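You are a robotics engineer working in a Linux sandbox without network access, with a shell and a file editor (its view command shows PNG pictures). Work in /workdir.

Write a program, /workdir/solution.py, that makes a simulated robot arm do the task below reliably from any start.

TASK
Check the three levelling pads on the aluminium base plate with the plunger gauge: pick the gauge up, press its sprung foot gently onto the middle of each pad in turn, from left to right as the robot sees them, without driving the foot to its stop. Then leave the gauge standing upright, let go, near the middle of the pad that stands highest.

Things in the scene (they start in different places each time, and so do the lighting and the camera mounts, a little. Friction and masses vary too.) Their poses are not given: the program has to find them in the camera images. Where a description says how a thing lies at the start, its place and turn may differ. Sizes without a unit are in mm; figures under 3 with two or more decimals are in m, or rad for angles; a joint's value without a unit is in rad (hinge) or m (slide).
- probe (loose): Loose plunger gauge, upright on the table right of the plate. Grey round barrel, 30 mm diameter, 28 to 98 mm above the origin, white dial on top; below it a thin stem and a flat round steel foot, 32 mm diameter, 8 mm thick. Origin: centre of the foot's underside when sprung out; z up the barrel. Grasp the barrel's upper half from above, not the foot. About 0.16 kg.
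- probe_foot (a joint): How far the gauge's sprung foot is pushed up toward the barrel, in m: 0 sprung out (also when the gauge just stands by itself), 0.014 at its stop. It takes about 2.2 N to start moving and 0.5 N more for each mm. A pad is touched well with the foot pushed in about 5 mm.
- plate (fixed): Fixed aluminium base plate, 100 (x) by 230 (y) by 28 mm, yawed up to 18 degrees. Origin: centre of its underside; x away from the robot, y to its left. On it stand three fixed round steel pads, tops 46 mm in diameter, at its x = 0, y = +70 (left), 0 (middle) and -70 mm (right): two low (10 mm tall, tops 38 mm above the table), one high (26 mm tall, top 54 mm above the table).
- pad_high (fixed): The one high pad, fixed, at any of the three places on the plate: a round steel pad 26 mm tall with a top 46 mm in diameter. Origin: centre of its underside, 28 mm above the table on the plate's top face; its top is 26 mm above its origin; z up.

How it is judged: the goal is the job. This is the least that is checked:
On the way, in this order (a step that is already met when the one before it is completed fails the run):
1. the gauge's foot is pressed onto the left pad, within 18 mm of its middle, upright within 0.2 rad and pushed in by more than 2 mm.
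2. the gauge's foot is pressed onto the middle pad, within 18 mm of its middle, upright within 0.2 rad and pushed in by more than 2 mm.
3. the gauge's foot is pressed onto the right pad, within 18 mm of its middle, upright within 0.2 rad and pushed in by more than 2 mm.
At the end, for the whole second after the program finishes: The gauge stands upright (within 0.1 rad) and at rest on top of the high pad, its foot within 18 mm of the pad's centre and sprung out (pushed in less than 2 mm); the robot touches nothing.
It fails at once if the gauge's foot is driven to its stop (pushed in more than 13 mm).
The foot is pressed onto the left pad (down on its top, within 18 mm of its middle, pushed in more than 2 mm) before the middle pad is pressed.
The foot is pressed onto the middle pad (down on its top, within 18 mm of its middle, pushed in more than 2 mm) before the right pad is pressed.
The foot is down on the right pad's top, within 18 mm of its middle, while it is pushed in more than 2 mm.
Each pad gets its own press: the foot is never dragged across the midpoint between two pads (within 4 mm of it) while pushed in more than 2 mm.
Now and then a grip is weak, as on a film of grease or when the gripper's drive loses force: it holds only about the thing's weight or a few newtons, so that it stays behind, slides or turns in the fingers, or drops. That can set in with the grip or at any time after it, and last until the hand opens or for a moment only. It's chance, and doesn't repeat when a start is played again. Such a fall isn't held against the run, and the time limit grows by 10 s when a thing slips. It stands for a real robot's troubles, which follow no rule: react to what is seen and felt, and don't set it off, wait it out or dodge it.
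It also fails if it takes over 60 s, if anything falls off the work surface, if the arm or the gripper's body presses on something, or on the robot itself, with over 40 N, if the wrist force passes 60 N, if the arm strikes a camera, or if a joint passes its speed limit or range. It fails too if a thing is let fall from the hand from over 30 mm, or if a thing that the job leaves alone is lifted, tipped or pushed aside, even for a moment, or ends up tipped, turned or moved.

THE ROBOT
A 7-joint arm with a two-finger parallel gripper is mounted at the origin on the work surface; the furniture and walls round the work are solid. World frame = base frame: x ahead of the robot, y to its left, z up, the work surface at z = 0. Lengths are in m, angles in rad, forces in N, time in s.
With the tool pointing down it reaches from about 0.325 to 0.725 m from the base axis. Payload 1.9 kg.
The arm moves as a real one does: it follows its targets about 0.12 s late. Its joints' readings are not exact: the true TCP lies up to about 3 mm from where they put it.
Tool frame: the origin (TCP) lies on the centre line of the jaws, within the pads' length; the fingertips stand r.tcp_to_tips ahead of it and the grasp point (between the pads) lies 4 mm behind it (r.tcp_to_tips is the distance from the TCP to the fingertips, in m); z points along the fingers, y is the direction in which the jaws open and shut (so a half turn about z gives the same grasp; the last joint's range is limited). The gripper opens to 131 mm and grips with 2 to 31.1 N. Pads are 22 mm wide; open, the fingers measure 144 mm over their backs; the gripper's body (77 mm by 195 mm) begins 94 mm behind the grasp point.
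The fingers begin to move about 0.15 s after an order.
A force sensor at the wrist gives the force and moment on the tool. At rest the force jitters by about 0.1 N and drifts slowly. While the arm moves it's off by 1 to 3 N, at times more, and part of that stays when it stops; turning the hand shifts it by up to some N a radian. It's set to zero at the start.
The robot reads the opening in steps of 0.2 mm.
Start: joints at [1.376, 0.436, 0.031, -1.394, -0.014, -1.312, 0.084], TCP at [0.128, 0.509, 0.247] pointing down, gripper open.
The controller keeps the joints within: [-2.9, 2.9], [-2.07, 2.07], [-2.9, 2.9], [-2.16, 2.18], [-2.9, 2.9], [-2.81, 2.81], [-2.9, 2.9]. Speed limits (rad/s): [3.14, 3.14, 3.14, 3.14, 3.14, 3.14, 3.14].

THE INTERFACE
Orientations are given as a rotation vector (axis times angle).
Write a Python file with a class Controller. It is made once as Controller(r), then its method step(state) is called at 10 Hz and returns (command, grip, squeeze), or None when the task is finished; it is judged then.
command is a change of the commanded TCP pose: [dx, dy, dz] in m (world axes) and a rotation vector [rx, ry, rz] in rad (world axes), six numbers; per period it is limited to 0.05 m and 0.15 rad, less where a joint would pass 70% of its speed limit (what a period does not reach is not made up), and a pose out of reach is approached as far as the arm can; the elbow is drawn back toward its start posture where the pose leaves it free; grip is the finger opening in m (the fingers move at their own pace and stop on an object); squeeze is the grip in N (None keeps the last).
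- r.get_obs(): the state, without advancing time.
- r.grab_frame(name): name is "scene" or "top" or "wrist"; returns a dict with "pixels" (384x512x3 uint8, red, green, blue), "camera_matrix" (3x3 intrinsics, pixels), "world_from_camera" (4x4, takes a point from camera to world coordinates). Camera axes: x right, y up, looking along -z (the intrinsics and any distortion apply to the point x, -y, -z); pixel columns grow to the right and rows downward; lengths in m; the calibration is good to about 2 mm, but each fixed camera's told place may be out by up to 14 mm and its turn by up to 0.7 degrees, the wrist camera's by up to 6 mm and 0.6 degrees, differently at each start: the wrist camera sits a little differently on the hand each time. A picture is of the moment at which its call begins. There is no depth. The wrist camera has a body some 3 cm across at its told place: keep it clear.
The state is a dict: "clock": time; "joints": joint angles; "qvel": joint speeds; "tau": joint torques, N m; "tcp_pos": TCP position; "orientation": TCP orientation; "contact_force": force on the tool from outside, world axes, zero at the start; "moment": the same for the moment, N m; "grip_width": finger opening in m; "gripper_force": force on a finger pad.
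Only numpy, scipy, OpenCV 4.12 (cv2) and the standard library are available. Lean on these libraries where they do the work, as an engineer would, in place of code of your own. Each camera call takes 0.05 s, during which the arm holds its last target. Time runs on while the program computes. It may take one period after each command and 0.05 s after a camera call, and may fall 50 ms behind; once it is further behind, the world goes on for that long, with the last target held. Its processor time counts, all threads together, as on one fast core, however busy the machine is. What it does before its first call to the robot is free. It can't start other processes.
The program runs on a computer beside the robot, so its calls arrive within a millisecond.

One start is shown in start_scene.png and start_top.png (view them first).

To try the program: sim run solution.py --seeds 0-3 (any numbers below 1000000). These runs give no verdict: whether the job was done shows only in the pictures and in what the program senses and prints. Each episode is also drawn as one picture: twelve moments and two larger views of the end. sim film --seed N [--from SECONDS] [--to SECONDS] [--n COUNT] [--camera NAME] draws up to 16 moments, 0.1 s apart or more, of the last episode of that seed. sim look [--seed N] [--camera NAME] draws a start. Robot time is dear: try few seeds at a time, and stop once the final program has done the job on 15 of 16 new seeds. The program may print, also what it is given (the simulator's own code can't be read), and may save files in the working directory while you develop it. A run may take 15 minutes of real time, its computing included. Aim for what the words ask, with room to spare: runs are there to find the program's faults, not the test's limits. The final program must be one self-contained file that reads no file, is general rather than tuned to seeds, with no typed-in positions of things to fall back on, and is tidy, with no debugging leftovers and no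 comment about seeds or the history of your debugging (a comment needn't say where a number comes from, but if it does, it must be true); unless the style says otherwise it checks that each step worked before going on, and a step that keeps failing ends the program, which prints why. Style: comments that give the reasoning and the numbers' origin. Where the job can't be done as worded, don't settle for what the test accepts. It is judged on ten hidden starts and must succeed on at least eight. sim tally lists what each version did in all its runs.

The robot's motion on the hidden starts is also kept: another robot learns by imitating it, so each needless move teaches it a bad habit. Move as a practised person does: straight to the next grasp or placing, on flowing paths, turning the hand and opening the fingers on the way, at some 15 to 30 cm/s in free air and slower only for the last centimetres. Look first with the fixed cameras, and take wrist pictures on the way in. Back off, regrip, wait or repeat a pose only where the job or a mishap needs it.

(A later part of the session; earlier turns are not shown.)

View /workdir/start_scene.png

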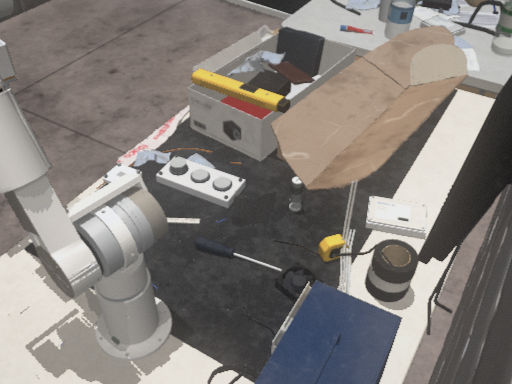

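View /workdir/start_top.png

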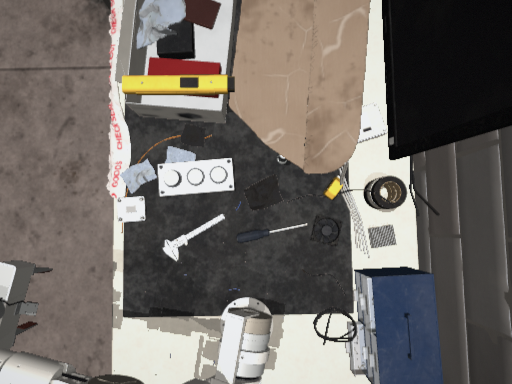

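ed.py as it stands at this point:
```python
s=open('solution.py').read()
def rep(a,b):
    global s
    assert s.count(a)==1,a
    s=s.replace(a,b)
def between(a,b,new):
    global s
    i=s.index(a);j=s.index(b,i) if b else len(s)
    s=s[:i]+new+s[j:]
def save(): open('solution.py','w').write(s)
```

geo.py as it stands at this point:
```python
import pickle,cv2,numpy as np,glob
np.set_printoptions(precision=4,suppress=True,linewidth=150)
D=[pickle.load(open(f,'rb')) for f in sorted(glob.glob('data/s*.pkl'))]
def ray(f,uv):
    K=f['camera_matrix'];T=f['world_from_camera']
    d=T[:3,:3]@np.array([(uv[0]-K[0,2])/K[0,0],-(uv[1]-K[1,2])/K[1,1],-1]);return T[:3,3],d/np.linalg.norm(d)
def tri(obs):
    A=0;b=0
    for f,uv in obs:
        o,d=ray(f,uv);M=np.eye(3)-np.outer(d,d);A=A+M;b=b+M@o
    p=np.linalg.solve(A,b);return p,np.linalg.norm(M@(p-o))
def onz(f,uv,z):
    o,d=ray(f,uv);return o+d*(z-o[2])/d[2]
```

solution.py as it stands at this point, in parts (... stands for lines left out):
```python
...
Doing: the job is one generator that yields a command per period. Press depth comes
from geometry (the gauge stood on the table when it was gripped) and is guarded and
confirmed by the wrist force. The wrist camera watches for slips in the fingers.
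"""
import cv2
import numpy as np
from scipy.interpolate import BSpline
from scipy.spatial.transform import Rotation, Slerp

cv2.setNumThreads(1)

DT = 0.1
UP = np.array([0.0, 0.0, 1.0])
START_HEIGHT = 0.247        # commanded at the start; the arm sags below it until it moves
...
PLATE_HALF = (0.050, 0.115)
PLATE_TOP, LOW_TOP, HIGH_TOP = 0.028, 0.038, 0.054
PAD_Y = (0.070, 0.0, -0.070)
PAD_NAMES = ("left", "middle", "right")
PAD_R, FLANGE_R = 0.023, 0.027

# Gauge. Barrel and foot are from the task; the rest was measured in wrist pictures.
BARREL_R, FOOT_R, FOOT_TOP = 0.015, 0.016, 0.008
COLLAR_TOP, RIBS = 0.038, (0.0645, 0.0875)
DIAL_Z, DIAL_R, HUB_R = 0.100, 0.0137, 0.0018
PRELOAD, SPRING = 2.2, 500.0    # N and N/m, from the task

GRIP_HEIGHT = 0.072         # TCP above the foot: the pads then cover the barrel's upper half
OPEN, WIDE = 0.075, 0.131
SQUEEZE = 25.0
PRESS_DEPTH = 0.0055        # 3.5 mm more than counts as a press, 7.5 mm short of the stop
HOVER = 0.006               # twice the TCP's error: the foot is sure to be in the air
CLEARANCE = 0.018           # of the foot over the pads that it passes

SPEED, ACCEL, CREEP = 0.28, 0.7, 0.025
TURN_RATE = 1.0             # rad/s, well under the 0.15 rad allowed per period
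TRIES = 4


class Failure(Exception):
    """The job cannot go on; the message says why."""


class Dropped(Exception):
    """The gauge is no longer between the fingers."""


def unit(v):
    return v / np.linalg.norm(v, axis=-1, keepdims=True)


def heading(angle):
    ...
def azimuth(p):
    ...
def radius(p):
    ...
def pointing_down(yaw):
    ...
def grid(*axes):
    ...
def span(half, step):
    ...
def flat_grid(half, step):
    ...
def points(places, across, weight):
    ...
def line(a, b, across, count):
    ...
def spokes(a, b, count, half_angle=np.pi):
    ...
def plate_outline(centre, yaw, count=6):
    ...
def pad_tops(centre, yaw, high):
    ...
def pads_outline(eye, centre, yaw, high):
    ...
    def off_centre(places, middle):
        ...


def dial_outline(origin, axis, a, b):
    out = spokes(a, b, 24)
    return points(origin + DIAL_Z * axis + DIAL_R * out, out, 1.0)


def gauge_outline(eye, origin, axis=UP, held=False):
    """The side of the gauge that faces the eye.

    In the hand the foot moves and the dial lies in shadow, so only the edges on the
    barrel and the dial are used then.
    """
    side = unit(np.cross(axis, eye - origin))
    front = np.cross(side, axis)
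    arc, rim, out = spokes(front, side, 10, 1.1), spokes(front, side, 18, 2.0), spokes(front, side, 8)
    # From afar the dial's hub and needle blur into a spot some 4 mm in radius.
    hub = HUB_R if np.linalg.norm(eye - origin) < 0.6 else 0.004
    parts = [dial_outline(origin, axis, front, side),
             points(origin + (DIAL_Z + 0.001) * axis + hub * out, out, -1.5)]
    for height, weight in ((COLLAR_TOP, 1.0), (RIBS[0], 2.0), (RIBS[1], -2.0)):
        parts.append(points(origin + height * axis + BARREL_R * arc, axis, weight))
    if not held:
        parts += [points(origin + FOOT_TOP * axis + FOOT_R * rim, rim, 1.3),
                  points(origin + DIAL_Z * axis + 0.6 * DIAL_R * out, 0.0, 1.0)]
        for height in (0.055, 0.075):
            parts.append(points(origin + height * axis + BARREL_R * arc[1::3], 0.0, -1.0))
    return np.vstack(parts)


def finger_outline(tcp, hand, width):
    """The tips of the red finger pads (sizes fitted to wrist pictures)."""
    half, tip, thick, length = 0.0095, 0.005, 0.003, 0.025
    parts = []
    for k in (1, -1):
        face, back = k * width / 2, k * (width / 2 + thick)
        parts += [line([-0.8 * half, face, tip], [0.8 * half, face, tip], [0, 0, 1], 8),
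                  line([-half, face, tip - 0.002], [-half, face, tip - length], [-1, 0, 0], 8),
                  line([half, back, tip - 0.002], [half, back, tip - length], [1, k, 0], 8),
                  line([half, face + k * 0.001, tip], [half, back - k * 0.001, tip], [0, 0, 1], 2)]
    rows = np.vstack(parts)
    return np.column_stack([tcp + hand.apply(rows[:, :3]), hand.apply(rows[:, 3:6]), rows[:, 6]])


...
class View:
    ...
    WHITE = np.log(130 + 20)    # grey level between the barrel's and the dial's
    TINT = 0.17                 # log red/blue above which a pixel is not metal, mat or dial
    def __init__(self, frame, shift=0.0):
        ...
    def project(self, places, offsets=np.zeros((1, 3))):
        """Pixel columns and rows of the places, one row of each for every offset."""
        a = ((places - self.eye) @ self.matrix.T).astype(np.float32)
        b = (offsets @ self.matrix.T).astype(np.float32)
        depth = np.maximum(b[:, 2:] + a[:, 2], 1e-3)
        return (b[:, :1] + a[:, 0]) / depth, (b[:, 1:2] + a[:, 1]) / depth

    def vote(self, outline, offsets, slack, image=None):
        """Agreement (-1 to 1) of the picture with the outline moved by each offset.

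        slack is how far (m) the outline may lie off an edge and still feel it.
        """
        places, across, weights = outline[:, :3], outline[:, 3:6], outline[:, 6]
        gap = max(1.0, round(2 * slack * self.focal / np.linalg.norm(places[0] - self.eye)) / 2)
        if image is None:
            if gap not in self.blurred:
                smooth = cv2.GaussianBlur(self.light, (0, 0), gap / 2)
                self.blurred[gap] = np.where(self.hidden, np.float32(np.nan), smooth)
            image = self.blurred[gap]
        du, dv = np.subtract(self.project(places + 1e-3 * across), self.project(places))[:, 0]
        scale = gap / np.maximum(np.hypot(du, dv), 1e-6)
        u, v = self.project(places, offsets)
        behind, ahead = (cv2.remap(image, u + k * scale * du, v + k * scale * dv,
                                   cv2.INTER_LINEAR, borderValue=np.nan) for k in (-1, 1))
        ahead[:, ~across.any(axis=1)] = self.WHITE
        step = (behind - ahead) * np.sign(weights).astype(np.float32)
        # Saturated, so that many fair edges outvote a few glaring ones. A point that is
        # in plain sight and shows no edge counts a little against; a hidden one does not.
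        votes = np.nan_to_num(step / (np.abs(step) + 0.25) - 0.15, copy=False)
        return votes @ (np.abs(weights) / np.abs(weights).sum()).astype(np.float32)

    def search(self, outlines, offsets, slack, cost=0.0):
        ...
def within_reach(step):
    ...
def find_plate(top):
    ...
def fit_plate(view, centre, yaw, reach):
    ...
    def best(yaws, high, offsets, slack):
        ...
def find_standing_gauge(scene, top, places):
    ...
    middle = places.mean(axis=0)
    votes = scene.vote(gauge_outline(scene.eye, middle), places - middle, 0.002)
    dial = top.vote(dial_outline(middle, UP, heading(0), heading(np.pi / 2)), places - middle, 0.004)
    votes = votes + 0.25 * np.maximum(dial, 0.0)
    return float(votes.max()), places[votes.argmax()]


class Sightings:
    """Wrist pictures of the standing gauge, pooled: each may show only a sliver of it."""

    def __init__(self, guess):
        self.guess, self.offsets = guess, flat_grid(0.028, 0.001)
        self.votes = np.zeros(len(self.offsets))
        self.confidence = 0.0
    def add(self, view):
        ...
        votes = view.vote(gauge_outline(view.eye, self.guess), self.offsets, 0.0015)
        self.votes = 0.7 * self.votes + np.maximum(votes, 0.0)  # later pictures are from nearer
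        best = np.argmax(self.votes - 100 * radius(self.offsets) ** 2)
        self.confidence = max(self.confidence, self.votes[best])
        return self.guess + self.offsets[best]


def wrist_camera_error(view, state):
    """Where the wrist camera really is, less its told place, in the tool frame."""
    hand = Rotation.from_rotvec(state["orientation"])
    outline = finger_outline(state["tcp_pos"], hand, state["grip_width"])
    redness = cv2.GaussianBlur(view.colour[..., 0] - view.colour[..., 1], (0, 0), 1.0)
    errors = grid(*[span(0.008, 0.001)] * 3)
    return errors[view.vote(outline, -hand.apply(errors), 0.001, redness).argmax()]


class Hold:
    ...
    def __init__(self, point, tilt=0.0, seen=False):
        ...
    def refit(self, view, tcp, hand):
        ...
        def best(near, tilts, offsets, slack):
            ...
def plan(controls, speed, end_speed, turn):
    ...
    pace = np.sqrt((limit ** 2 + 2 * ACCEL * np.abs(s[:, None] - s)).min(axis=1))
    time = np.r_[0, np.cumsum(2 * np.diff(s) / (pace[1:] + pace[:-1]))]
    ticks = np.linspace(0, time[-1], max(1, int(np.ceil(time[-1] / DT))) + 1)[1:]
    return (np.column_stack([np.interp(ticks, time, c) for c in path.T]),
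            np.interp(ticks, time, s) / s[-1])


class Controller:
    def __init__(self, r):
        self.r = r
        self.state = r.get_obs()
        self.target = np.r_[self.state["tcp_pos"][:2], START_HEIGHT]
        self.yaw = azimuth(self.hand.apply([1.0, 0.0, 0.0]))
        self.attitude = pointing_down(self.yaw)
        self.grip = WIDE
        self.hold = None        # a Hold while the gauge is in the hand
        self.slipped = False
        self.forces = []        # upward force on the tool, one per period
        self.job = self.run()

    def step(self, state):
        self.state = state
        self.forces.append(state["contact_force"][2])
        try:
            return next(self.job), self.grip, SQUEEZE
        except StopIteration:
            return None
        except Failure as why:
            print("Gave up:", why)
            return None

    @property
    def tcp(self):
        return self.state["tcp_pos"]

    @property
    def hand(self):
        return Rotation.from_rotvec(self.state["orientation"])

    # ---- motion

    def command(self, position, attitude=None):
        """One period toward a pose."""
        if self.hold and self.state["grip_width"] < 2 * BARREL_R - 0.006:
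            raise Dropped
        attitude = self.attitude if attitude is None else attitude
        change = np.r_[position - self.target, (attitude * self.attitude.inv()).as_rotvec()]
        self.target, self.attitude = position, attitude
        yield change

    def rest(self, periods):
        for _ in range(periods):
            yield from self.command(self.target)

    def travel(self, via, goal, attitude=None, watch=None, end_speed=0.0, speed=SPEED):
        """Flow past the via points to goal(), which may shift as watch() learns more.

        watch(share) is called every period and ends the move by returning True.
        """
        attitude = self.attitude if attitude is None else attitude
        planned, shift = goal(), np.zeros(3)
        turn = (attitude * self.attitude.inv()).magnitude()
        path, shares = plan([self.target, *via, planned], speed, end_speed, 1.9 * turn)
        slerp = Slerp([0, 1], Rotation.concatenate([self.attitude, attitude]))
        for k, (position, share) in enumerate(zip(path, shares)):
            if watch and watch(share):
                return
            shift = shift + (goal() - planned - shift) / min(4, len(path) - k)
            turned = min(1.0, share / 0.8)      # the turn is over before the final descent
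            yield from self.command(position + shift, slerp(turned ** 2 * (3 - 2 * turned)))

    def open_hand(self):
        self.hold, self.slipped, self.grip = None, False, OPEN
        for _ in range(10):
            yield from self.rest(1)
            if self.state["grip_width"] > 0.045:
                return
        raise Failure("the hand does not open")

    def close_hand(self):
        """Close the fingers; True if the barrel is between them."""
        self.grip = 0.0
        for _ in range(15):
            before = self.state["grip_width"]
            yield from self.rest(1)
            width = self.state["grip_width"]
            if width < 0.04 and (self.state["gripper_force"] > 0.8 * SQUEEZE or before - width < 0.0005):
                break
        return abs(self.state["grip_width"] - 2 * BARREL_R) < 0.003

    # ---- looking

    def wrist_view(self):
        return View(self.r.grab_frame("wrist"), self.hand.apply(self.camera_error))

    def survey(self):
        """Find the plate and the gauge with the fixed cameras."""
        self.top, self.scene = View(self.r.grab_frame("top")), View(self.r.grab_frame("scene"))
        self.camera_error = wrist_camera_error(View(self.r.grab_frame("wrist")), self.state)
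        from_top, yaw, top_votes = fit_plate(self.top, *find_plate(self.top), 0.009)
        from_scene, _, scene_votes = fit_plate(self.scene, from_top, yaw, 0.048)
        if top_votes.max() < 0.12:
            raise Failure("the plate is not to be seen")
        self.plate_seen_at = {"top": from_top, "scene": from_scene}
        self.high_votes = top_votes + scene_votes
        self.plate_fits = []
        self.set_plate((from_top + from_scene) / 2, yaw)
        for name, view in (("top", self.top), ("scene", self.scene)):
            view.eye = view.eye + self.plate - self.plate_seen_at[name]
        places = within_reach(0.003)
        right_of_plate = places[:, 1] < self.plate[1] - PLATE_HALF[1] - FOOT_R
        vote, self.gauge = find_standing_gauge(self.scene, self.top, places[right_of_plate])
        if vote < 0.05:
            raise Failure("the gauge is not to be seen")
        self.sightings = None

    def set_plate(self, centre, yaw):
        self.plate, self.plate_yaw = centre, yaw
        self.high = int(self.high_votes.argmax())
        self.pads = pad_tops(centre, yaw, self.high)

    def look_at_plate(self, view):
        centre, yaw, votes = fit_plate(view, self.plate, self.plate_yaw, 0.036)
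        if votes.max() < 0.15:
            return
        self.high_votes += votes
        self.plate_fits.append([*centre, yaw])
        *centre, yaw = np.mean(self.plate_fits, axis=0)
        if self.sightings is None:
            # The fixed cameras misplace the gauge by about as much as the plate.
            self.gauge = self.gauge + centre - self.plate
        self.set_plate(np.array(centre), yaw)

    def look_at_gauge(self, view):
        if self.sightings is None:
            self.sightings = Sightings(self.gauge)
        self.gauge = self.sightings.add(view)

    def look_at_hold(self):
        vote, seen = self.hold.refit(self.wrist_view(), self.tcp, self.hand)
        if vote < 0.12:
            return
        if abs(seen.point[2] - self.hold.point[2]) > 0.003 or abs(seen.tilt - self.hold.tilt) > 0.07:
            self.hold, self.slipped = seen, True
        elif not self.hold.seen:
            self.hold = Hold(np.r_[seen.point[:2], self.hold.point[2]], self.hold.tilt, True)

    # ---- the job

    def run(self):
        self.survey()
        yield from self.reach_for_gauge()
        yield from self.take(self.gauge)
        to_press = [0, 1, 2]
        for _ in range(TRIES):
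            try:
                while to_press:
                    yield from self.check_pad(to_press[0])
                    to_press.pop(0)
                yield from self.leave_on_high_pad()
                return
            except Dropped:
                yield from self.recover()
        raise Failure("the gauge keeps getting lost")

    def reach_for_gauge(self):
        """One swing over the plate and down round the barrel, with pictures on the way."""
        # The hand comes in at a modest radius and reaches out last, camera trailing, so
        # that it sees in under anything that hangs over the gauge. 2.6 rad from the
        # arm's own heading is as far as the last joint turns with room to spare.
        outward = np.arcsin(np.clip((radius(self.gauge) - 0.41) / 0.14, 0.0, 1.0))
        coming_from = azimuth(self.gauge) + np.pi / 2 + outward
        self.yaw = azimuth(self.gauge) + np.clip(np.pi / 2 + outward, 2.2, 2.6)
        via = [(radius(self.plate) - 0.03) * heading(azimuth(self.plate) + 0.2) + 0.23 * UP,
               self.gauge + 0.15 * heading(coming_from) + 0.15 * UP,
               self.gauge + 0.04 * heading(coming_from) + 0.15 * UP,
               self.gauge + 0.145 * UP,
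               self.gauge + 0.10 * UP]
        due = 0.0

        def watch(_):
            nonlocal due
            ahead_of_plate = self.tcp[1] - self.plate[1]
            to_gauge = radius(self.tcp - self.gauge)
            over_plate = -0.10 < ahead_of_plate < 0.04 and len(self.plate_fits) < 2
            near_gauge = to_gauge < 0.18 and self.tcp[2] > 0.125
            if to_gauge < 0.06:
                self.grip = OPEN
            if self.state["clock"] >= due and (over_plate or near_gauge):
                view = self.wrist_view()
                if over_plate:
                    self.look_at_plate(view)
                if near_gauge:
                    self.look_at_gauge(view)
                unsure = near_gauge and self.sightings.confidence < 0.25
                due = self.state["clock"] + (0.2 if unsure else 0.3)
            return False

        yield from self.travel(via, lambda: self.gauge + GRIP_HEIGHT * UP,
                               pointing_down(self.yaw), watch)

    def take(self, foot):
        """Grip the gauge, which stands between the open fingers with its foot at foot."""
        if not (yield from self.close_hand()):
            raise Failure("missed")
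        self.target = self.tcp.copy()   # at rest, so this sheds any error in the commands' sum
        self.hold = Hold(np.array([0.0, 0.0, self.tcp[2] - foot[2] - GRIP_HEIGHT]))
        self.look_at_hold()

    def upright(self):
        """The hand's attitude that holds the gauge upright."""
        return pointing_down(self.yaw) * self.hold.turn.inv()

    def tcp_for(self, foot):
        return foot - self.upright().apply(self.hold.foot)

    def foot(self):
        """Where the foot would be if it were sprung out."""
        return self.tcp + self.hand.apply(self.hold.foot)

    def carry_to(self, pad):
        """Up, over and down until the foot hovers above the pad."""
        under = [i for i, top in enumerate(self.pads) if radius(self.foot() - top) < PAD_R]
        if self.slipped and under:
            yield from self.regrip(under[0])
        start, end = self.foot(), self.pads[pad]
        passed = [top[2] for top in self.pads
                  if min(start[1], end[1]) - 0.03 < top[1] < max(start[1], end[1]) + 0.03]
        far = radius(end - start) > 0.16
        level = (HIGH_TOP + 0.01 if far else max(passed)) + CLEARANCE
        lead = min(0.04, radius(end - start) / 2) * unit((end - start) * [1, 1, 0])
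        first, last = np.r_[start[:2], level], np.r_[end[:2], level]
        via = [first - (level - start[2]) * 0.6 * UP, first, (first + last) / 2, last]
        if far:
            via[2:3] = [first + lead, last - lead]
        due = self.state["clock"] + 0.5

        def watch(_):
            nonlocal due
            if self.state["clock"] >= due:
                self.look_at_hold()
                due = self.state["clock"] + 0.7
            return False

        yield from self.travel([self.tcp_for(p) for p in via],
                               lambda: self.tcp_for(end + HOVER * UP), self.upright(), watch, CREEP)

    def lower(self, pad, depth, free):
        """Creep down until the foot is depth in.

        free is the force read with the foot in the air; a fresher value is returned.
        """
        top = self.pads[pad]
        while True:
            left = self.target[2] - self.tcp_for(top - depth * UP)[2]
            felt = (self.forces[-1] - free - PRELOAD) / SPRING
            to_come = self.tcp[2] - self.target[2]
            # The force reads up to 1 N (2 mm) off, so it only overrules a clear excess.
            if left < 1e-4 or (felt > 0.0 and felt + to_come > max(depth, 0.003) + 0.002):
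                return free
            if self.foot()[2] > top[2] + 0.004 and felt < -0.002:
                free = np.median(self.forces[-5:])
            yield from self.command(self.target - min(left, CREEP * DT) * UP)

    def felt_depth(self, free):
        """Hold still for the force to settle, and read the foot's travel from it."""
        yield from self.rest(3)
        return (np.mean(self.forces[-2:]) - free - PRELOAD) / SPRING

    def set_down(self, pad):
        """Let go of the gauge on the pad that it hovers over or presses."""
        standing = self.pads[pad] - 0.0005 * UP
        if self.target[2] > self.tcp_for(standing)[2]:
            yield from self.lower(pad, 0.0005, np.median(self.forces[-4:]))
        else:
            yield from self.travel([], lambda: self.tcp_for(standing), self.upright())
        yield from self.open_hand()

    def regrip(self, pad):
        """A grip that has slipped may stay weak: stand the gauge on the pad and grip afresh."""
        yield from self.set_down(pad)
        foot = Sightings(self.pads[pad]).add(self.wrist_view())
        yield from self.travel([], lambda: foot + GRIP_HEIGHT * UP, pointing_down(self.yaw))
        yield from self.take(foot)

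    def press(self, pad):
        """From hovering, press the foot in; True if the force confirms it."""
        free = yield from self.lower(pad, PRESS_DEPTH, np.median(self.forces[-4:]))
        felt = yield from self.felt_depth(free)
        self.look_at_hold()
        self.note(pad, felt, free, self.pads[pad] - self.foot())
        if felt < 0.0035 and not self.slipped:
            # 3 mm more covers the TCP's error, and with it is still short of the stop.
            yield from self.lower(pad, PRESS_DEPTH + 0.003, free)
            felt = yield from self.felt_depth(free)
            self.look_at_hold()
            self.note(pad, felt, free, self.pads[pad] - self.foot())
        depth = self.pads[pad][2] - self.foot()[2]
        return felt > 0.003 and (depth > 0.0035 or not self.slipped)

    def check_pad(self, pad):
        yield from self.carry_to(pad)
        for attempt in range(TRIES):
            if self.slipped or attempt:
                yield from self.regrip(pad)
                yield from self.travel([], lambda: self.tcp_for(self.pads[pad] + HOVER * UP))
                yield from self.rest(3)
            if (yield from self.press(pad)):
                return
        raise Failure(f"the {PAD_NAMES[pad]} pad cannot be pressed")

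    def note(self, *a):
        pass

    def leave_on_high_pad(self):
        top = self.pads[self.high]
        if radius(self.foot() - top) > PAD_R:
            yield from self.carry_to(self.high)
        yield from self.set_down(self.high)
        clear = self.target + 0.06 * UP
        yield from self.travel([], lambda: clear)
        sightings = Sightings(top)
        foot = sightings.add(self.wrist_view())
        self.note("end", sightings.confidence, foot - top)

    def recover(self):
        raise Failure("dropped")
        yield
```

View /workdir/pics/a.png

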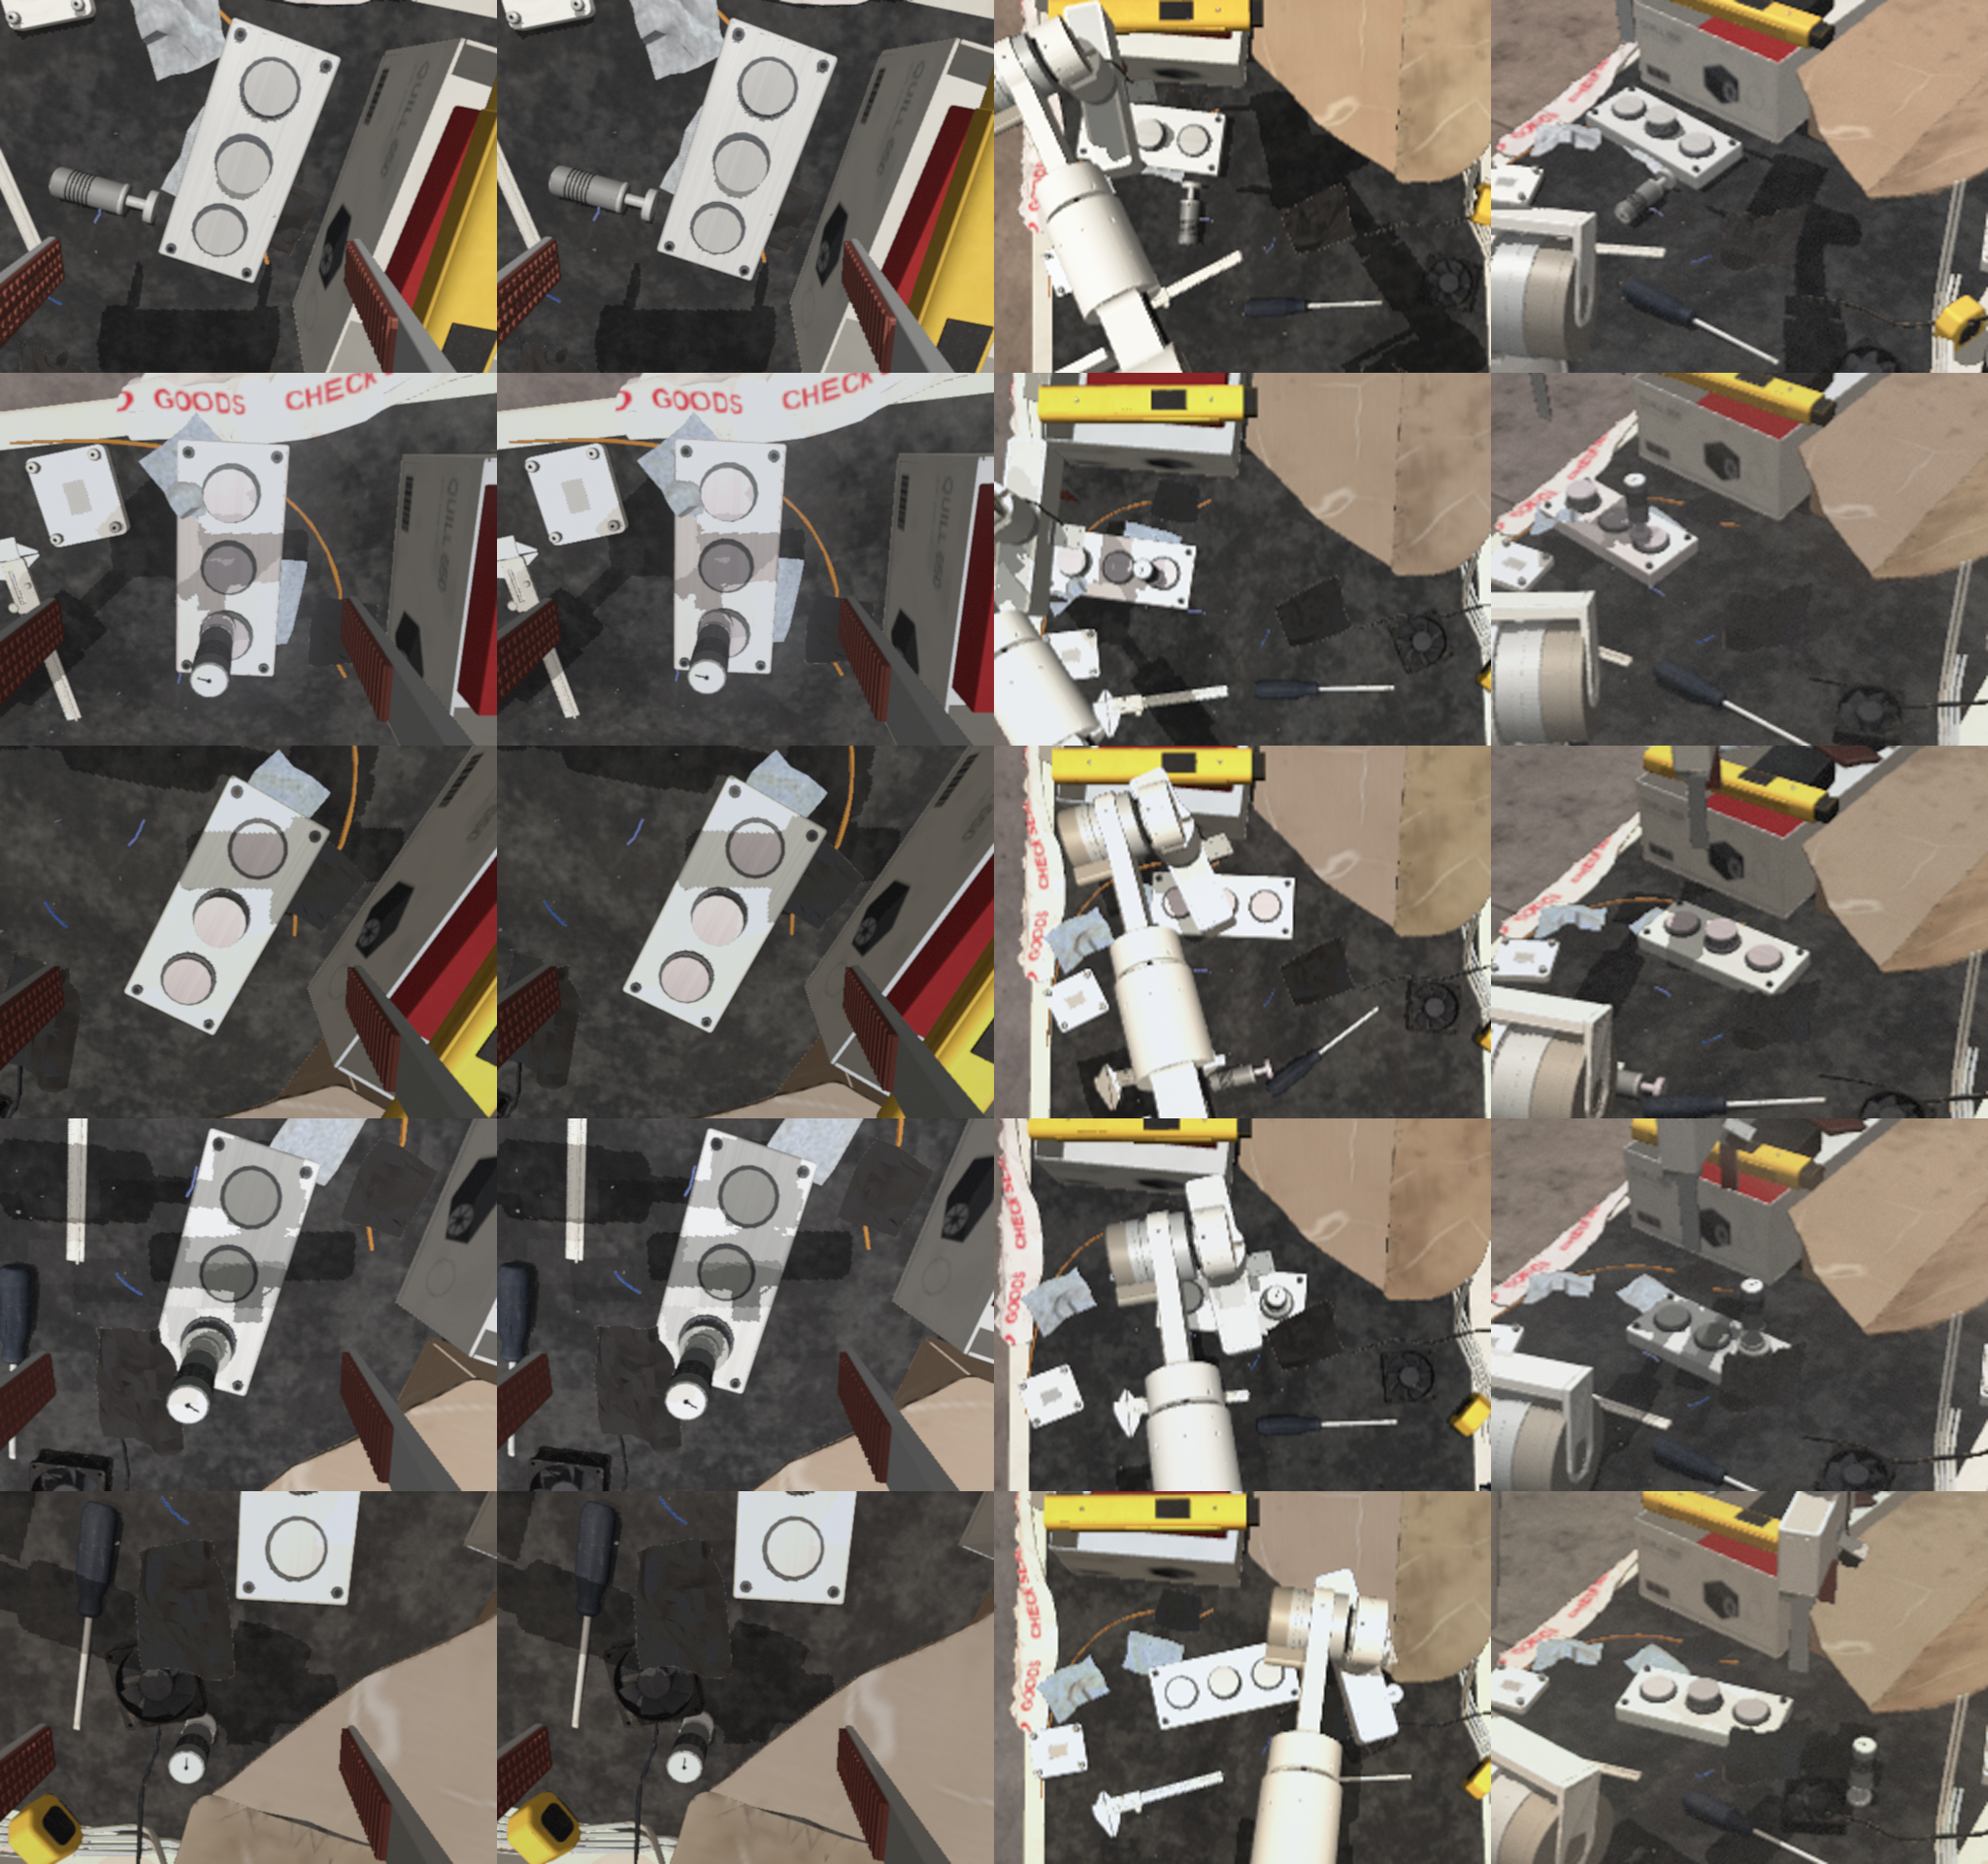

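```bash
cd /workdir; python3 - <<'E'
from ed import *
rep("BARREL_R, FOOT_R, FOOT_TOP = 0.015, 0.016, 0.008","BARREL_R, BARREL_BOTTOM, FOOT_R, FOOT_TOP, STEM_R = 0.015, 0.028, 0.016, 0.008, 0.005")
rep("OPEN, WIDE = 0.075, 0.131\nSQUEEZE = 25.0\n",'''PIVOT_HEIGHT = 0.086        # where a fallen gauge is held, well above its centre of mass
NARROW, OPEN, WIDE = 0.054, 0.075, 0.131
FIRM, LIGHT = 25.0, 2.5     # N; the light grip lets the gauge swing between the pads
''')
rep('''class Dropped(Exception):
    """The gauge is no longer between the fingers."""''','''class Lost(Exception):
    """The gauge is not where it should be, and has to be found again."""''')
rep("axis=UP, held=False)","axis=UP, upper_only=False)")
rep('''    In the hand the foot moves and the dial lies in shadow, so only the edges on the
    barrel and the dial are used then.''','''    Over the plate the foot has no contrast and the hand shades the dial: upper_only
    keeps just the edges on the barrel and the dial.''')
rep("if not held:","if not upper_only:")
rep('''def finger_outline''','''def fallen_outline(eye, middle, angle):
    """The gauge on its side, lighter than the mat; angle points from foot to dial."""
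    axis = heading(angle)
    origin = middle - DIAL_Z / 2 * axis
    side = unit(np.cross(axis, eye - middle))
    arc = spokes(np.cross(side, axis), side, 6, 1.0)
    parts = []
    for k in (side, -side):
        for low, high, r, count in ((BARREL_BOTTOM + 0.003, DIAL_Z - 0.004, BARREL_R, 12),
                                    (FOOT_TOP + 0.006, BARREL_BOTTOM - 0.005, STEM_R, 5)):
            parts.append(line(origin + low * axis + r * k, origin + high * axis + r * k, k, count))
    for height, weight in ((0.0, -1.0), (FOOT_TOP, 1.0), (BARREL_BOTTOM, -1.0), (COLLAR_TOP, 1.0),
                           (RIBS[0], 1.5), (RIBS[1], -1.5), (DIAL_Z, 1.0)):
        parts.append(points(origin + height * axis + BARREL_R * arc, axis, weight))
    return np.vstack(parts)


def finger_outline''')
rep('''    def vote(self, outline''','''    def sample(self, image, places):
        """The image's values at the places; 0 outside the picture."""
        u, v = self.project(np.zeros((1, 3)), places)
        return map_coordinates(image, [v[:, 0], u[:, 0]], order=0)

    def vote(self, outline''')
rep("from scipy.spatial","from scipy.ndimage import map_coordinates\nfrom scipy.spatial")
rep("> 0.34) &","> 0.31) &")
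between("class Sightings","def wrist_camera_error",'''def find_standing_nearby(view, places):
    """The best of the places for a near camera, which sees each patch from another side."""
    patches = np.unique(np.round(places / [0.05, 0.05, 0.005]), axis=0, return_inverse=True)[1].ravel()
    fits = [(-1.0, None)]
    for i in np.unique(patches):
        patch = places[patches == i]
        middle = patch.mean(axis=0)
        outline = gauge_outline(view.eye, middle, upper_only=middle[2] > 0)
        vote, _, offset = view.search([outline], patch - middle, 0.002)
        fits.append((vote, middle + offset))
    return max(fits, key=lambda fit: fit[0])


def find_fallen(view, places):
    """Vote, middle and heading of the gauge on its side over one of the places."""
    places = places * [1, 1, 0] + BARREL_R * UP
    fits, centre = [], places.mean(axis=0)
    for angle in np.arange(32) * np.pi / 16:
        _, _, offset = view.search([fallen_outline(view.eye, centre, angle)], places - centre, 0.003)
        middle, angles = centre + offset, angle + span(0.08, 0.04)
        vote, i, offset = view.search([fallen_outline(view.eye, middle, a) for a in angles],
                                      flat_grid(0.005, 0.001), 0.0015)
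        fits.append((vote, middle + offset, angles[i]))
    return max(fits, key=lambda fit: fit[0])


class Sightings:
    """Wrist pictures of the standing gauge, pooled: each may show only a sliver of it."""

    def __init__(self, guess):
        self.guess, self.offsets = guess, flat_grid(0.028, 0.001)
        self.votes = np.zeros(len(self.offsets))
        self.confidence = 0.0
        self.absent = False     # the place was in plain sight and the gauge was not there

    def add(self, view):
        """Take in a picture; returns the likeliest place of the foot."""
        outline = gauge_outline(view.eye, self.guess, upper_only=self.guess[2] > 0)
        votes = view.vote(outline, self.offsets, 0.0015)
        self.votes = 0.7 * self.votes + np.maximum(votes, 0.0)  # later pictures are from nearer
        best = np.argmax(self.votes - 100 * radius(self.offsets) ** 2)
        self.confidence = max(self.confidence, self.votes[best])
        in_sight = view.sample(np.float32(~view.hidden), outline[:, :3]).mean() > 0.8
        self.absent = self.confidence < 0.12 and (in_sight or self.absent)
        return self.guess + self.offsets[best]


''')
between("class Controller",None,'''class Controller:
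    def __init__(self, r):
        self.r = r
        self.state = r.get_obs()
        self.target = np.r_[self.tcp[:2], START_HEIGHT]
        self.yaw = azimuth(self.hand.apply([1.0, 0.0, 0.0]))
        self.attitude = pointing_down(self.yaw)
        self.grip, self.squeeze = WIDE, FIRM
        self.hold = None        # a Hold while the gauge is in the hand
        self.slipped = False
        self.forces = []        # upward force on the tool, one per period
        self.job = self.run()

    def step(self, state):
        self.state = state
        self.forces.append(state["contact_force"][2])
        try:
            return next(self.job), self.grip, self.squeeze
        except StopIteration:
            return None
        except Failure as why:
            print("Gave up:", why)
            return None

    @property
    def tcp(self):
        return self.state["tcp_pos"]

    @property
    def hand(self):
        return Rotation.from_rotvec(self.state["orientation"])

    @property
    def weak(self):
        return self.state["gripper_force"] < FIRM / 2

    def foot(self):
        """Where the held gauge's foot would be if it were sprung out."""
        return self.tcp + self.hand.apply(self.hold.foot)

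    def upright(self):
        """The hand's attitude that holds the gauge upright."""
        return pointing_down(self.yaw) * self.hold.turn.inv()

    def tcp_for(self, foot):
        return foot - self.upright().apply(self.hold.foot)

    # ---- the job

    def run(self):
        self.survey()
        to_press = [0, 1, 2]
        for attempt in range(TRIES):
            try:
                yield from self.recover() if attempt else self.swing_in()
                while to_press:
                    yield from self.check_pad(to_press[0])
                    to_press.pop(0)
                yield from self.leave_on_high_pad()
                return
            except Lost as why:
                print("Looking for the gauge again:", why)
        raise Failure("the gauge keeps getting lost")

    def swing_in(self):
        """One swing over the plate and down round the barrel."""
        over_plate = (radius(self.plate) - 0.03) * heading(azimuth(self.plate) + 0.2) + 0.23 * UP
        yield from self.fetch([over_plate, *self.way_in()])

    def way_in(self):
        """Choose the hand's yaw, and the points that lead in to the gauge from its side.

        The hand comes in at a modest radius and reaches out last, camera trailing, so
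        that it sees in under anything that hangs over the gauge.
        """
        turn = np.pi / 2 + np.arcsin(np.clip((radius(self.gauge) - 0.41) / 0.14, 0.0, 1.0))
        self.yaw = azimuth(self.gauge) + np.clip(turn, 2.2, MAX_TWIST)
        back = heading(azimuth(self.gauge) + turn)
        return [self.gauge + distance * back + 0.15 * UP for distance in (0.15, 0.04)]

    def fetch(self, via):
        """Go down round the standing gauge and grip it, taking pictures on the way."""
        sightings, due = None, 0.0

        def watch():
            nonlocal sightings, due
            self.check_not_blocked()
            to_gauge = radius(self.tcp - self.gauge)
            over_plate = -0.10 < self.tcp[1] - self.plate[1] < 0.04 and len(self.plate_fits) < 2
            near_gauge = to_gauge < 0.18 and self.tcp[2] > self.gauge[2] + 0.125
            if to_gauge < 0.06:
                self.grip = OPEN    # no sooner, as the fingers would narrow the view
            if self.state["clock"] < due or not (over_plate or near_gauge):
                return
            view, due = self.wrist_view(), self.state["clock"] + 0.3
            if over_plate:
                moved = self.look_at_plate(view)
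                if sightings is None:
                    self.gauge = self.gauge + moved     # the fixed cameras misplace both alike
            if near_gauge:
                sightings = sightings or Sightings(self.gauge)
                self.gauge = sightings.add(view)
                if sightings.confidence < 0.25:
                    due -= 0.1
                if sightings.absent and to_gauge < 0.06:
                    self.ruled_out.append(self.gauge)
                    raise Lost("it is not where it seemed to be")

        yield from self.travel([*via, self.gauge + 0.145 * UP, self.gauge + 0.10 * UP],
                               lambda: self.gauge + GRIP_HEIGHT * UP, pointing_down(self.yaw), watch)
        yield from self.take()

    def take(self):
        """Grip the gauge, which stands between the open fingers."""
        yield from self.close_hand(FIRM)
        if self.weak:
            yield from self.open_hand()
            yield from self.close_hand(FIRM)
        self.target = self.tcp.copy()   # at rest, so this sheds any error in the commands' sum
        self.hold = Hold((self.tcp[2] - self.gauge[2] - GRIP_HEIGHT) * UP)
        self.look_at_hold()

    def carry_to(self, pad):
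        """Up, over and down until the foot hovers above the pad."""
        here = self.pad_under(self.foot())
        if here is not None and (self.slipped or self.weak):
            yield from self.regrip(here)
        if here == pad:
            yield from self.hover(pad)
            return
        start, end = self.foot(), self.pads[pad]
        if here is None:
            level = HIGH_TOP + CLEARANCE + 0.01     # the way from the table passes loose things too
        else:
            level = max(top[2] for top in self.pads[min(here, pad):max(here, pad) + 1]) + CLEARANCE
        first, last = np.r_[start[:2], level], np.r_[end[:2], level]
        lead = min(0.04, radius(last - first) / 2.5) * unit(last - first)
        via = [first - 0.6 * (level - start[2]) * UP, first, first + lead, last - lead, last]
        looked = self.state["clock"] - 0.2

        def watch():
            nonlocal looked
            self.check_not_blocked()
            if self.state["clock"] > looked + (0.2 if self.slipped or self.weak else 0.65):
                self.look_at_hold()
                looked = self.state["clock"]

        yield from self.travel([self.tcp_for(p) for p in via],
                               lambda: self.tcp_for(end + HOVER * UP), self.upright, watch, CREEP)

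    def hover(self, pad):
        """Lift the foot just off the pad, long enough to read the force in the air."""
        yield from self.travel([], lambda: self.tcp_for(self.pads[pad] + HOVER * UP), self.upright)
        yield from self.rest(3)

    def check_pad(self, pad):
        yield from self.carry_to(pad)
        for attempt in range(TRIES):
            if attempt or self.slipped or self.weak:
                yield from self.regrip(pad)
                yield from self.hover(pad)
            if (yield from self.press(pad)):
                return
        raise Failure(f"the {PAD_NAMES[pad]} pad cannot be pressed")

    def press(self, pad):
        """From hovering, press the foot in; True if force and picture confirm it."""
        free = self.free_force()
        # The second depth covers the TCP's 3 mm error, and with it is still short of the stop.
        for depth in (PRESS_DEPTH, PRESS_DEPTH + 0.003):
            free = yield from self.lower(pad, depth, free)
            yield from self.rest(3)
            felt = (np.mean(self.forces[-2:]) - free - PRELOAD) / SPRING
            self.look_at_hold()
            self.note(pad, felt, free, self.pads[pad] - self.foot())
            if self.slipped:
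                return felt > 0.0035 and self.pads[pad][2] - self.foot()[2] > 0.0035
            if felt > 0.0035:
                return True
        return False

    def note(self, *a):
        pass

    def free_force(self):
        return np.median(self.forces[-4:])

    def lower(self, pad, depth, free):
        """Creep down until the foot is depth in.

        free is the force read with the foot in the air; a fresher value is returned.
        """
        top = self.pads[pad]
        while True:
            left = self.target[2] - self.tcp_for(top - depth * UP)[2]
            felt = (self.forces[-1] - free - PRELOAD) / SPRING
            to_come = self.tcp[2] - self.target[2]
            # The force reads about 1 N (2 mm) off, so it only overrules a clear excess.
            if left < 1e-4 or (felt > 0.0 and felt + to_come > max(depth, 0.003) + 0.002):
                return free
            if self.foot()[2] > top[2] + 0.004 and felt < -0.002:
                free = self.free_force()
            yield from self.command(self.target - min(left, CREEP * DT) * UP)

    def set_down(self, pad):
        """Let go of the gauge on the pad that it hovers over or presses."""
        standing = self.pads[pad] - SET_DEPTH * UP
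        if self.target[2] > self.tcp_for(standing)[2]:
            yield from self.lower(pad, SET_DEPTH, self.free_force())
        else:
            yield from self.travel([], lambda: self.tcp_for(standing), self.upright)
        self.gauge = self.pads[pad]
        yield from self.open_hand()

    def leave_on_high_pad(self):
        top = self.pads[self.high]
        if self.pad_under(self.foot()) != self.high:
            yield from self.carry_to(self.high)
        yield from self.set_down(self.high)
        clear = self.target + 0.06 * UP
        yield from self.travel([], lambda: clear)
        if radius(self.see_gauge() - top) > 0.012:
            raise Lost("it stands off the pad's middle")

    # ---- mishaps

    def regrip(self, pad):
        """A grip that has slipped may stay weak: stand the gauge on the pad and grip afresh."""
        yield from self.set_down(pad)
        yield from self.take_again()

    def take_again(self):
        self.gauge = self.see_gauge()
        yield from self.travel([], lambda: self.gauge + GRIP_HEIGHT * UP, pointing_down(self.yaw))
        yield from self.take()

    def recover(self):
        """Find the gauge from ever wider viewpoints, and get it back into the hand."""
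        last = self.foot() if self.hold else self.gauge
        yield from self.open_hand()
        aside = 0.45 * heading(1.0)     # out of the fixed cameras' way
        for place, height in ((self.target, max(0.19, self.target[2])), (last, 0.27), (aside, 0.27)):
            viewpoint = np.r_[place[:2], height]
            self.yaw = self.reachable_yaw(self.yaw, viewpoint)
            yield from self.travel([np.r_[self.target[:2], height]], lambda: viewpoint,
                                   pointing_down(self.yaw))
            self.grip = WIDE
            yield from self.rest(2)
            found = self.search_from_hand() or self.search_from_afar()
            if found:
                break
        else:
            raise Failure("the gauge is not to be seen anywhere within reach")
        self.gauge, angle, from_afar = found
        if angle is not None:
            yield from self.stand_up(self.gauge, angle)
            yield from self.take_again()
        elif from_afar:
            yield from self.fetch(self.way_in())
        else:
            self.yaw = self.reachable_yaw(self.yaw, self.gauge)
            yield from self.fetch([self.gauge + 0.16 * UP])

    def reachable_yaw(self, yaw, place):
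        return azimuth(place) + np.clip(yaw - azimuth(place), -MAX_TWIST, MAX_TWIST)

    def stand_up(self, middle, angle):
        """Pinch the fallen gauge near its dial and swing it up about its foot."""
        for _ in range(TRIES):
            # Either half turn puts the jaws across the barrel: take the nearer one in range.
            yaws = angle + np.pi * np.arange(-3, 3)
            yaws = yaws[np.abs(yaws - azimuth(middle)) < MAX_TWIST]
            self.yaw = yaws[np.argmin(np.abs(yaws - self.yaw))]
            over = middle + (PIVOT_HEIGHT - DIAL_Z / 2) * heading(angle) + 0.11 * UP
            yield from self.travel([np.r_[over[:2], self.target[2]]], lambda: over,
                                   pointing_down(self.yaw))
            yield from self.rest(2)
            before = middle
            vote, middle, angle = find_fallen(self.wrist_view(), middle + flat_grid(0.045, 0.003))
            self.note("fallen", vote, middle, angle)
            if vote < FALLEN_VOTE:
                raise Lost("it has rolled away")
            if radius(middle - before) < 0.008:
                break
        axis = heading(angle)
        self.yaw += (angle - self.yaw + np.pi / 2) % np.pi - np.pi / 2
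        self.gauge = (middle - DIAL_Z / 2 * axis) * [1, 1, 0]
        # The fingertips stop 5 mm above the table, which is more than the TCP's error.
        pinch = self.gauge + PIVOT_HEIGHT * axis + (self.r.tcp_to_tips + 0.005) * UP
        self.grip = NARROW
        yield from self.travel([pinch + 0.08 * UP, pinch + 0.04 * UP], lambda: pinch,
                               pointing_down(self.yaw), self.check_not_blocked, speed=0.1)
        yield from self.close_hand(LIGHT)
        # It turns about the foot's rim, so it ends up a foot's radius further along.
        rim, arm = self.gauge, pinch - self.gauge
        arc = [rim + Rotation.from_rotvec(a * np.cross(axis, UP)).apply(arm)
               for a in np.linspace(0, np.pi / 2, 9)[1:]]
        yield from self.travel(arc[:-1], lambda: arc[-1], speed=0.1)
        self.gauge = rim - FOOT_R * axis
        yield from self.rest(2)
        yield from self.open_hand()
        yield from self.rest(3)

    # ---- motion

    def command(self, position, attitude=None):
        """One period toward a pose."""
        if self.hold and self.state["grip_width"] < 2 * BARREL_R - 0.006:
            raise Lost("it slipped out of the fingers")
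        attitude = self.attitude if attitude is None else attitude
        change = np.r_[position - self.target, (attitude * self.attitude.inv()).as_rotvec()]
        self.target, self.attitude = position, attitude
        yield change

    def rest(self, periods):
        for _ in range(periods):
            yield from self.command(self.target)

    def travel(self, via, goal, attitude=None, watch=None, end_speed=0.0, speed=SPEED):
        """Flow past the via points to goal(), calling watch() every period.

        What watch() sees may move the goal, and the attitude too if that is a function.
        """
        start = self.attitude
        wanted = attitude if callable(attitude) else lambda: start if attitude is None else attitude
        planned, end = goal(), wanted()
        # Taken as yaw and tilt apart, so that a long turn keeps to the last joint's range.
        twist = self.twist(end, planned) + azimuth(planned) - self.twist(start, self.target) - azimuth(self.target)
        tilt = (start.inv() * Rotation.from_rotvec(-twist * UP) * end).as_rotvec()
        path, shares = plan([self.target, *via, planned], speed, end_speed,
                            1.9 * np.hypot(twist, np.linalg.norm(tilt)))
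        shift, lean = np.zeros(3), np.zeros(3)
        for k, (position, share) in enumerate(zip(path, shares)):
            if watch:
                watch()
            periods = min(4, len(path) - k)
            shift = shift + (goal() - planned - shift) / periods
            lean = lean + np.clip(((end.inv() * wanted()).as_rotvec() - lean) / periods, -0.1, 0.1)
            done = min(1.0, share / 0.8)    # the turn is over before the final descent
            done = done ** 2 * (3 - 2 * done)
            yield from self.command(position + shift, Rotation.from_rotvec(done * twist * UP) * start
                                    * Rotation.from_rotvec(done * tilt + lean))

    @staticmethod
    def twist(attitude, place):
        """The hand's yaw from the arm's own heading: roughly the last joint's angle."""
        return (azimuth(attitude.apply([1.0, 0.0, 0.0])) - azimuth(place) + np.pi) % (2 * np.pi) - np.pi

    def check_not_blocked(self):
        # Motion alone makes the sensor read up to about 5 N.
        if np.linalg.norm(self.state["contact_force"]) > 15.0:
            raise Failure("the hand has run into something")

    def open_hand(self):
        self.hold, self.slipped, self.grip, self.squeeze = None, False, OPEN, FIRM
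        for _ in range(10):
            yield from self.rest(1)
            if self.state["grip_width"] > 0.045:
                return
        raise Failure("the hand does not open")

    def close_hand(self, squeeze):
        self.grip, self.squeeze = 0.0, squeeze
        for _ in range(15):
            before = self.state["grip_width"]
            yield from self.rest(1)
            width = self.state["grip_width"]
            if width < 0.04 and (self.state["gripper_force"] > 0.8 * squeeze or before - width < 0.0005):
                break
        if abs(width - 2 * BARREL_R) > 0.003:
            raise Lost("the fingers did not close on its barrel")

    # ---- looking

    def wrist_view(self):
        return View(self.r.grab_frame("wrist"), self.hand.apply(self.camera_error))

    def survey(self):
        """Find the plate and the gauge with the fixed cameras."""
        top, scene = View(self.r.grab_frame("top")), View(self.r.grab_frame("scene"))
        self.camera_error = wrist_camera_error(View(self.r.grab_frame("wrist")), self.state)
        from_top, yaw, top_votes = fit_plate(top, *find_plate(top), 0.009)
        from_scene, _, scene_votes = fit_plate(scene, from_top, yaw, 0.048)
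        if top_votes.max() < 0.12:
            raise Failure("the plate is not to be seen")
        self.high_votes, self.plate_fits = top_votes + scene_votes, []
        self.set_plate((from_top + from_scene) / 2, yaw)
        # Each fixed camera is told to be a little off: the plate ties them together.
        self.plate_seen_at = {"top": from_top, "scene": from_scene}
        top.eye, scene.eye = top.eye + self.plate - from_top, scene.eye + self.plate - from_scene
        self.first_top, self.ruled_out = top, []
        places = within_reach(0.003)
        right_of_plate = places[:, 1] < self.plate[1] - PLATE_HALF[1] - FOOT_R
        vote, self.gauge = find_standing_gauge(scene, top, places[right_of_plate])
        if vote < 0.05:
            raise Failure("the gauge is not to be seen")

    def set_plate(self, centre, yaw):
        self.plate, self.plate_yaw = centre, yaw
        self.high = int(self.high_votes.argmax())
        self.pads = pad_tops(centre, yaw, self.high)

    def pad_under(self, place):
        return next((i for i, top in enumerate(self.pads) if radius(place - top) < PAD_R), None)

    def look_at_plate(self, view):
        """Refine the plate's pose; returns how far that moved it."""
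        before = self.plate
        centre, yaw, votes = fit_plate(view, self.plate, self.plate_yaw, 0.036)
        if votes.max() > 0.15:
            self.high_votes += votes
            self.plate_fits.append([*centre, yaw])
            mean = np.mean(self.plate_fits, axis=0)
            self.set_plate(mean[:3], mean[3])
        return self.plate - before

    def look_at_hold(self):
        vote, seen = self.hold.refit(self.wrist_view(), self.tcp, self.hand)
        if vote < 0.12:
            return
        if abs(seen.point[2] - self.hold.point[2]) > 0.003 or abs(seen.tilt - self.hold.tilt) > 0.07:
            self.hold, self.slipped = seen, True
        elif not self.hold.seen:
            self.hold = Hold(np.r_[seen.point[:2], self.hold.point[2]], self.hold.tilt, True)

    def see_gauge(self):
        """Where the gauge stands, just after the hand has let go of it."""
        sightings = Sightings(self.gauge)
        foot = sightings.add(self.wrist_view())
        if sightings.absent:
            raise Lost("it did not stay standing")
        return foot

    def resting_places(self):
        """Places within reach, each at the height of the table, plate or pad there."""
        places = within_reach(0.003)
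        for wrong in self.ruled_out:
            places = places[radius(places - wrong) > 0.02]
        on_plate = Rotation.from_euler("z", -self.plate_yaw).apply(places - self.plate)
        places[(np.abs(on_plate[:, :2]) < PLATE_HALF).all(axis=1), 2] = PLATE_TOP
        for top in self.pads:
            places[radius(places - top) < PAD_R, 2] = top[2]
        return places

    # Both searches return the gauge's place, its heading if it has fallen over (else
    # None) and whether it was seen from afar; or None if they find nothing.

    def search_from_hand(self):
        view, places = self.wrist_view(), self.resting_places()
        places = places[view.sample(np.float32(~view.hidden), places) > 0]
        if not places[:, 2].size:
            return None
        standing, foot = find_standing_nearby(view, places)
        if standing > 0.3:
            return foot, None, False
        fallen, middle, angle = find_fallen(view, places[places[:, 2] == 0][::2])
        self.note("hand", standing, foot, fallen, middle, angle)
        if fallen > max(FALLEN_VOTE, standing):
            return middle, angle, False
        return (foot, None, False) if standing > 0.17 else None

    def search_from_afar(self):
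        top, scene = (View(self.r.grab_frame(name), self.plate - self.plate_seen_at[name])
                      for name in ("top", "scene"))
        places = self.resting_places()
        standing, foot = find_standing_gauge(scene, top, places)
        # A fallen gauge is looked for only where the picture from above has changed.
        changed = cv2.blur(np.abs(top.light - self.first_top.light), (5, 5))
        places = places[(top.sample(changed, places) > 0.2) & (places[:, 2] == 0)]
        fallen, middle, angle = find_fallen(top, places) if len(places) else (0.0, None, None)
        self.note("afar", standing, foot, fallen, middle, angle)
        if fallen > max(FALLEN_VOTE, standing):
            return middle, angle, True
        return (foot, None, True) if standing > 0.19 else None
''')
rep("TRIES = 4","MAX_TWIST = 2.6             # the last joint's range is 2.9 rad\nTRIES = 4\nFALLEN_VOTE = 0.2")
rep("HOVER = 0.006","SET_DEPTH = 0.0005          # the foot just touches when the gauge is let go\nHOVER = 0.006")
rep("import Rotation, Slerp","import Rotation")
save()
E
cat > t9.py <<'E'
from geo import *;import solution as S,time
class Rb:
    def get_obs(s): return s.o
    def grab_frame(s,n): return s.d[n]
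for t in '53135 58591 27915 13372 14864'.split():
    log,fr,_=pickle.load(open('data/d%s.pkl'%t,'rb'));r=Rb();r.o=fr[0][0];r.d={n:f for o,f,n in fr[:3]}
    c=S.Controller(r);c.note=lambda *a:print('  ',*[np.round(x,3) if not isinstance(x,(str,type(None))) else x for x in a]);c.survey()
    for o,f,n in fr[3:5]: c.state=o;r.d[n]=f;c.look_at_plate(c.wrist_view())
    c.state=fr[-3][0];r.d={n:f for o,f,n in fr[-3:]}
    t0=time.process_time();print(t,c.search_from_hand());t1=time.process_time();print(t,c.search_from_afar(),t1-t0,time.process_time()-t1)
E
python3 t9.py
```

```text
   hand 0.172 [0.532 0.228 0.054] 0.318 [0.411 0.147 0.015] 3.062
53135 (array([0.411, 0.147, 0.015]), np.float64(3.061592653589793), False)
Traceback (most recent call last):
  File "/workdir/t9.py", line 10, in <module>
    t0=time.process_time();print(t,c.search_from_hand());t1=time.process_time();print(t,c.search_from_afar(),t1-t0,time.process_time()-t1)
                                                                                        ~~~~~~~~~~~~~~~~~~^^
  File "/workdir/solution.py", line 892, in search_from_afar
    standing, foot = find_standing_gauge(scene, top, places)
                     ~~~~~~~~~~~~~~~~~~~^^^^^^^^^^^^^^^^^^^^
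  File "/workdir/solution.py", line 302, in find_standing_gauge
    votes = scene.vote(gauge_outline(scene.eye, middle), places - middle, 0.002)
  File "/workdir/solution.py", line 254, in vote
    behind, ahead = (cv2.remap(image, u + k * scale * du, v + k * scale * dv,
    ^^^^^^^^^^^^^
  File "/workdir/solution.py", line 254, in <genexpr>
    behind, ahead = (cv2.remap(image, u + k * scale * du, v + k * scale * dv,
                     ~~~~~~~~~^^^^^^^^^^^^^^^^^^^^^^^^^^^^^^^^^^^^^^^^^^^^^^^
cv2.error: OpenCV(4.12.0) /io/opencv/modules/imgproc/src/imgwarp.cpp:1713: error: (-215:Assertion failed) dst.cols < SHRT_MAX && dst.rows < SHRT_MAX && src.cols < SHRT_MAX && src.rows < SHRT_MAX in function 'remap'
```

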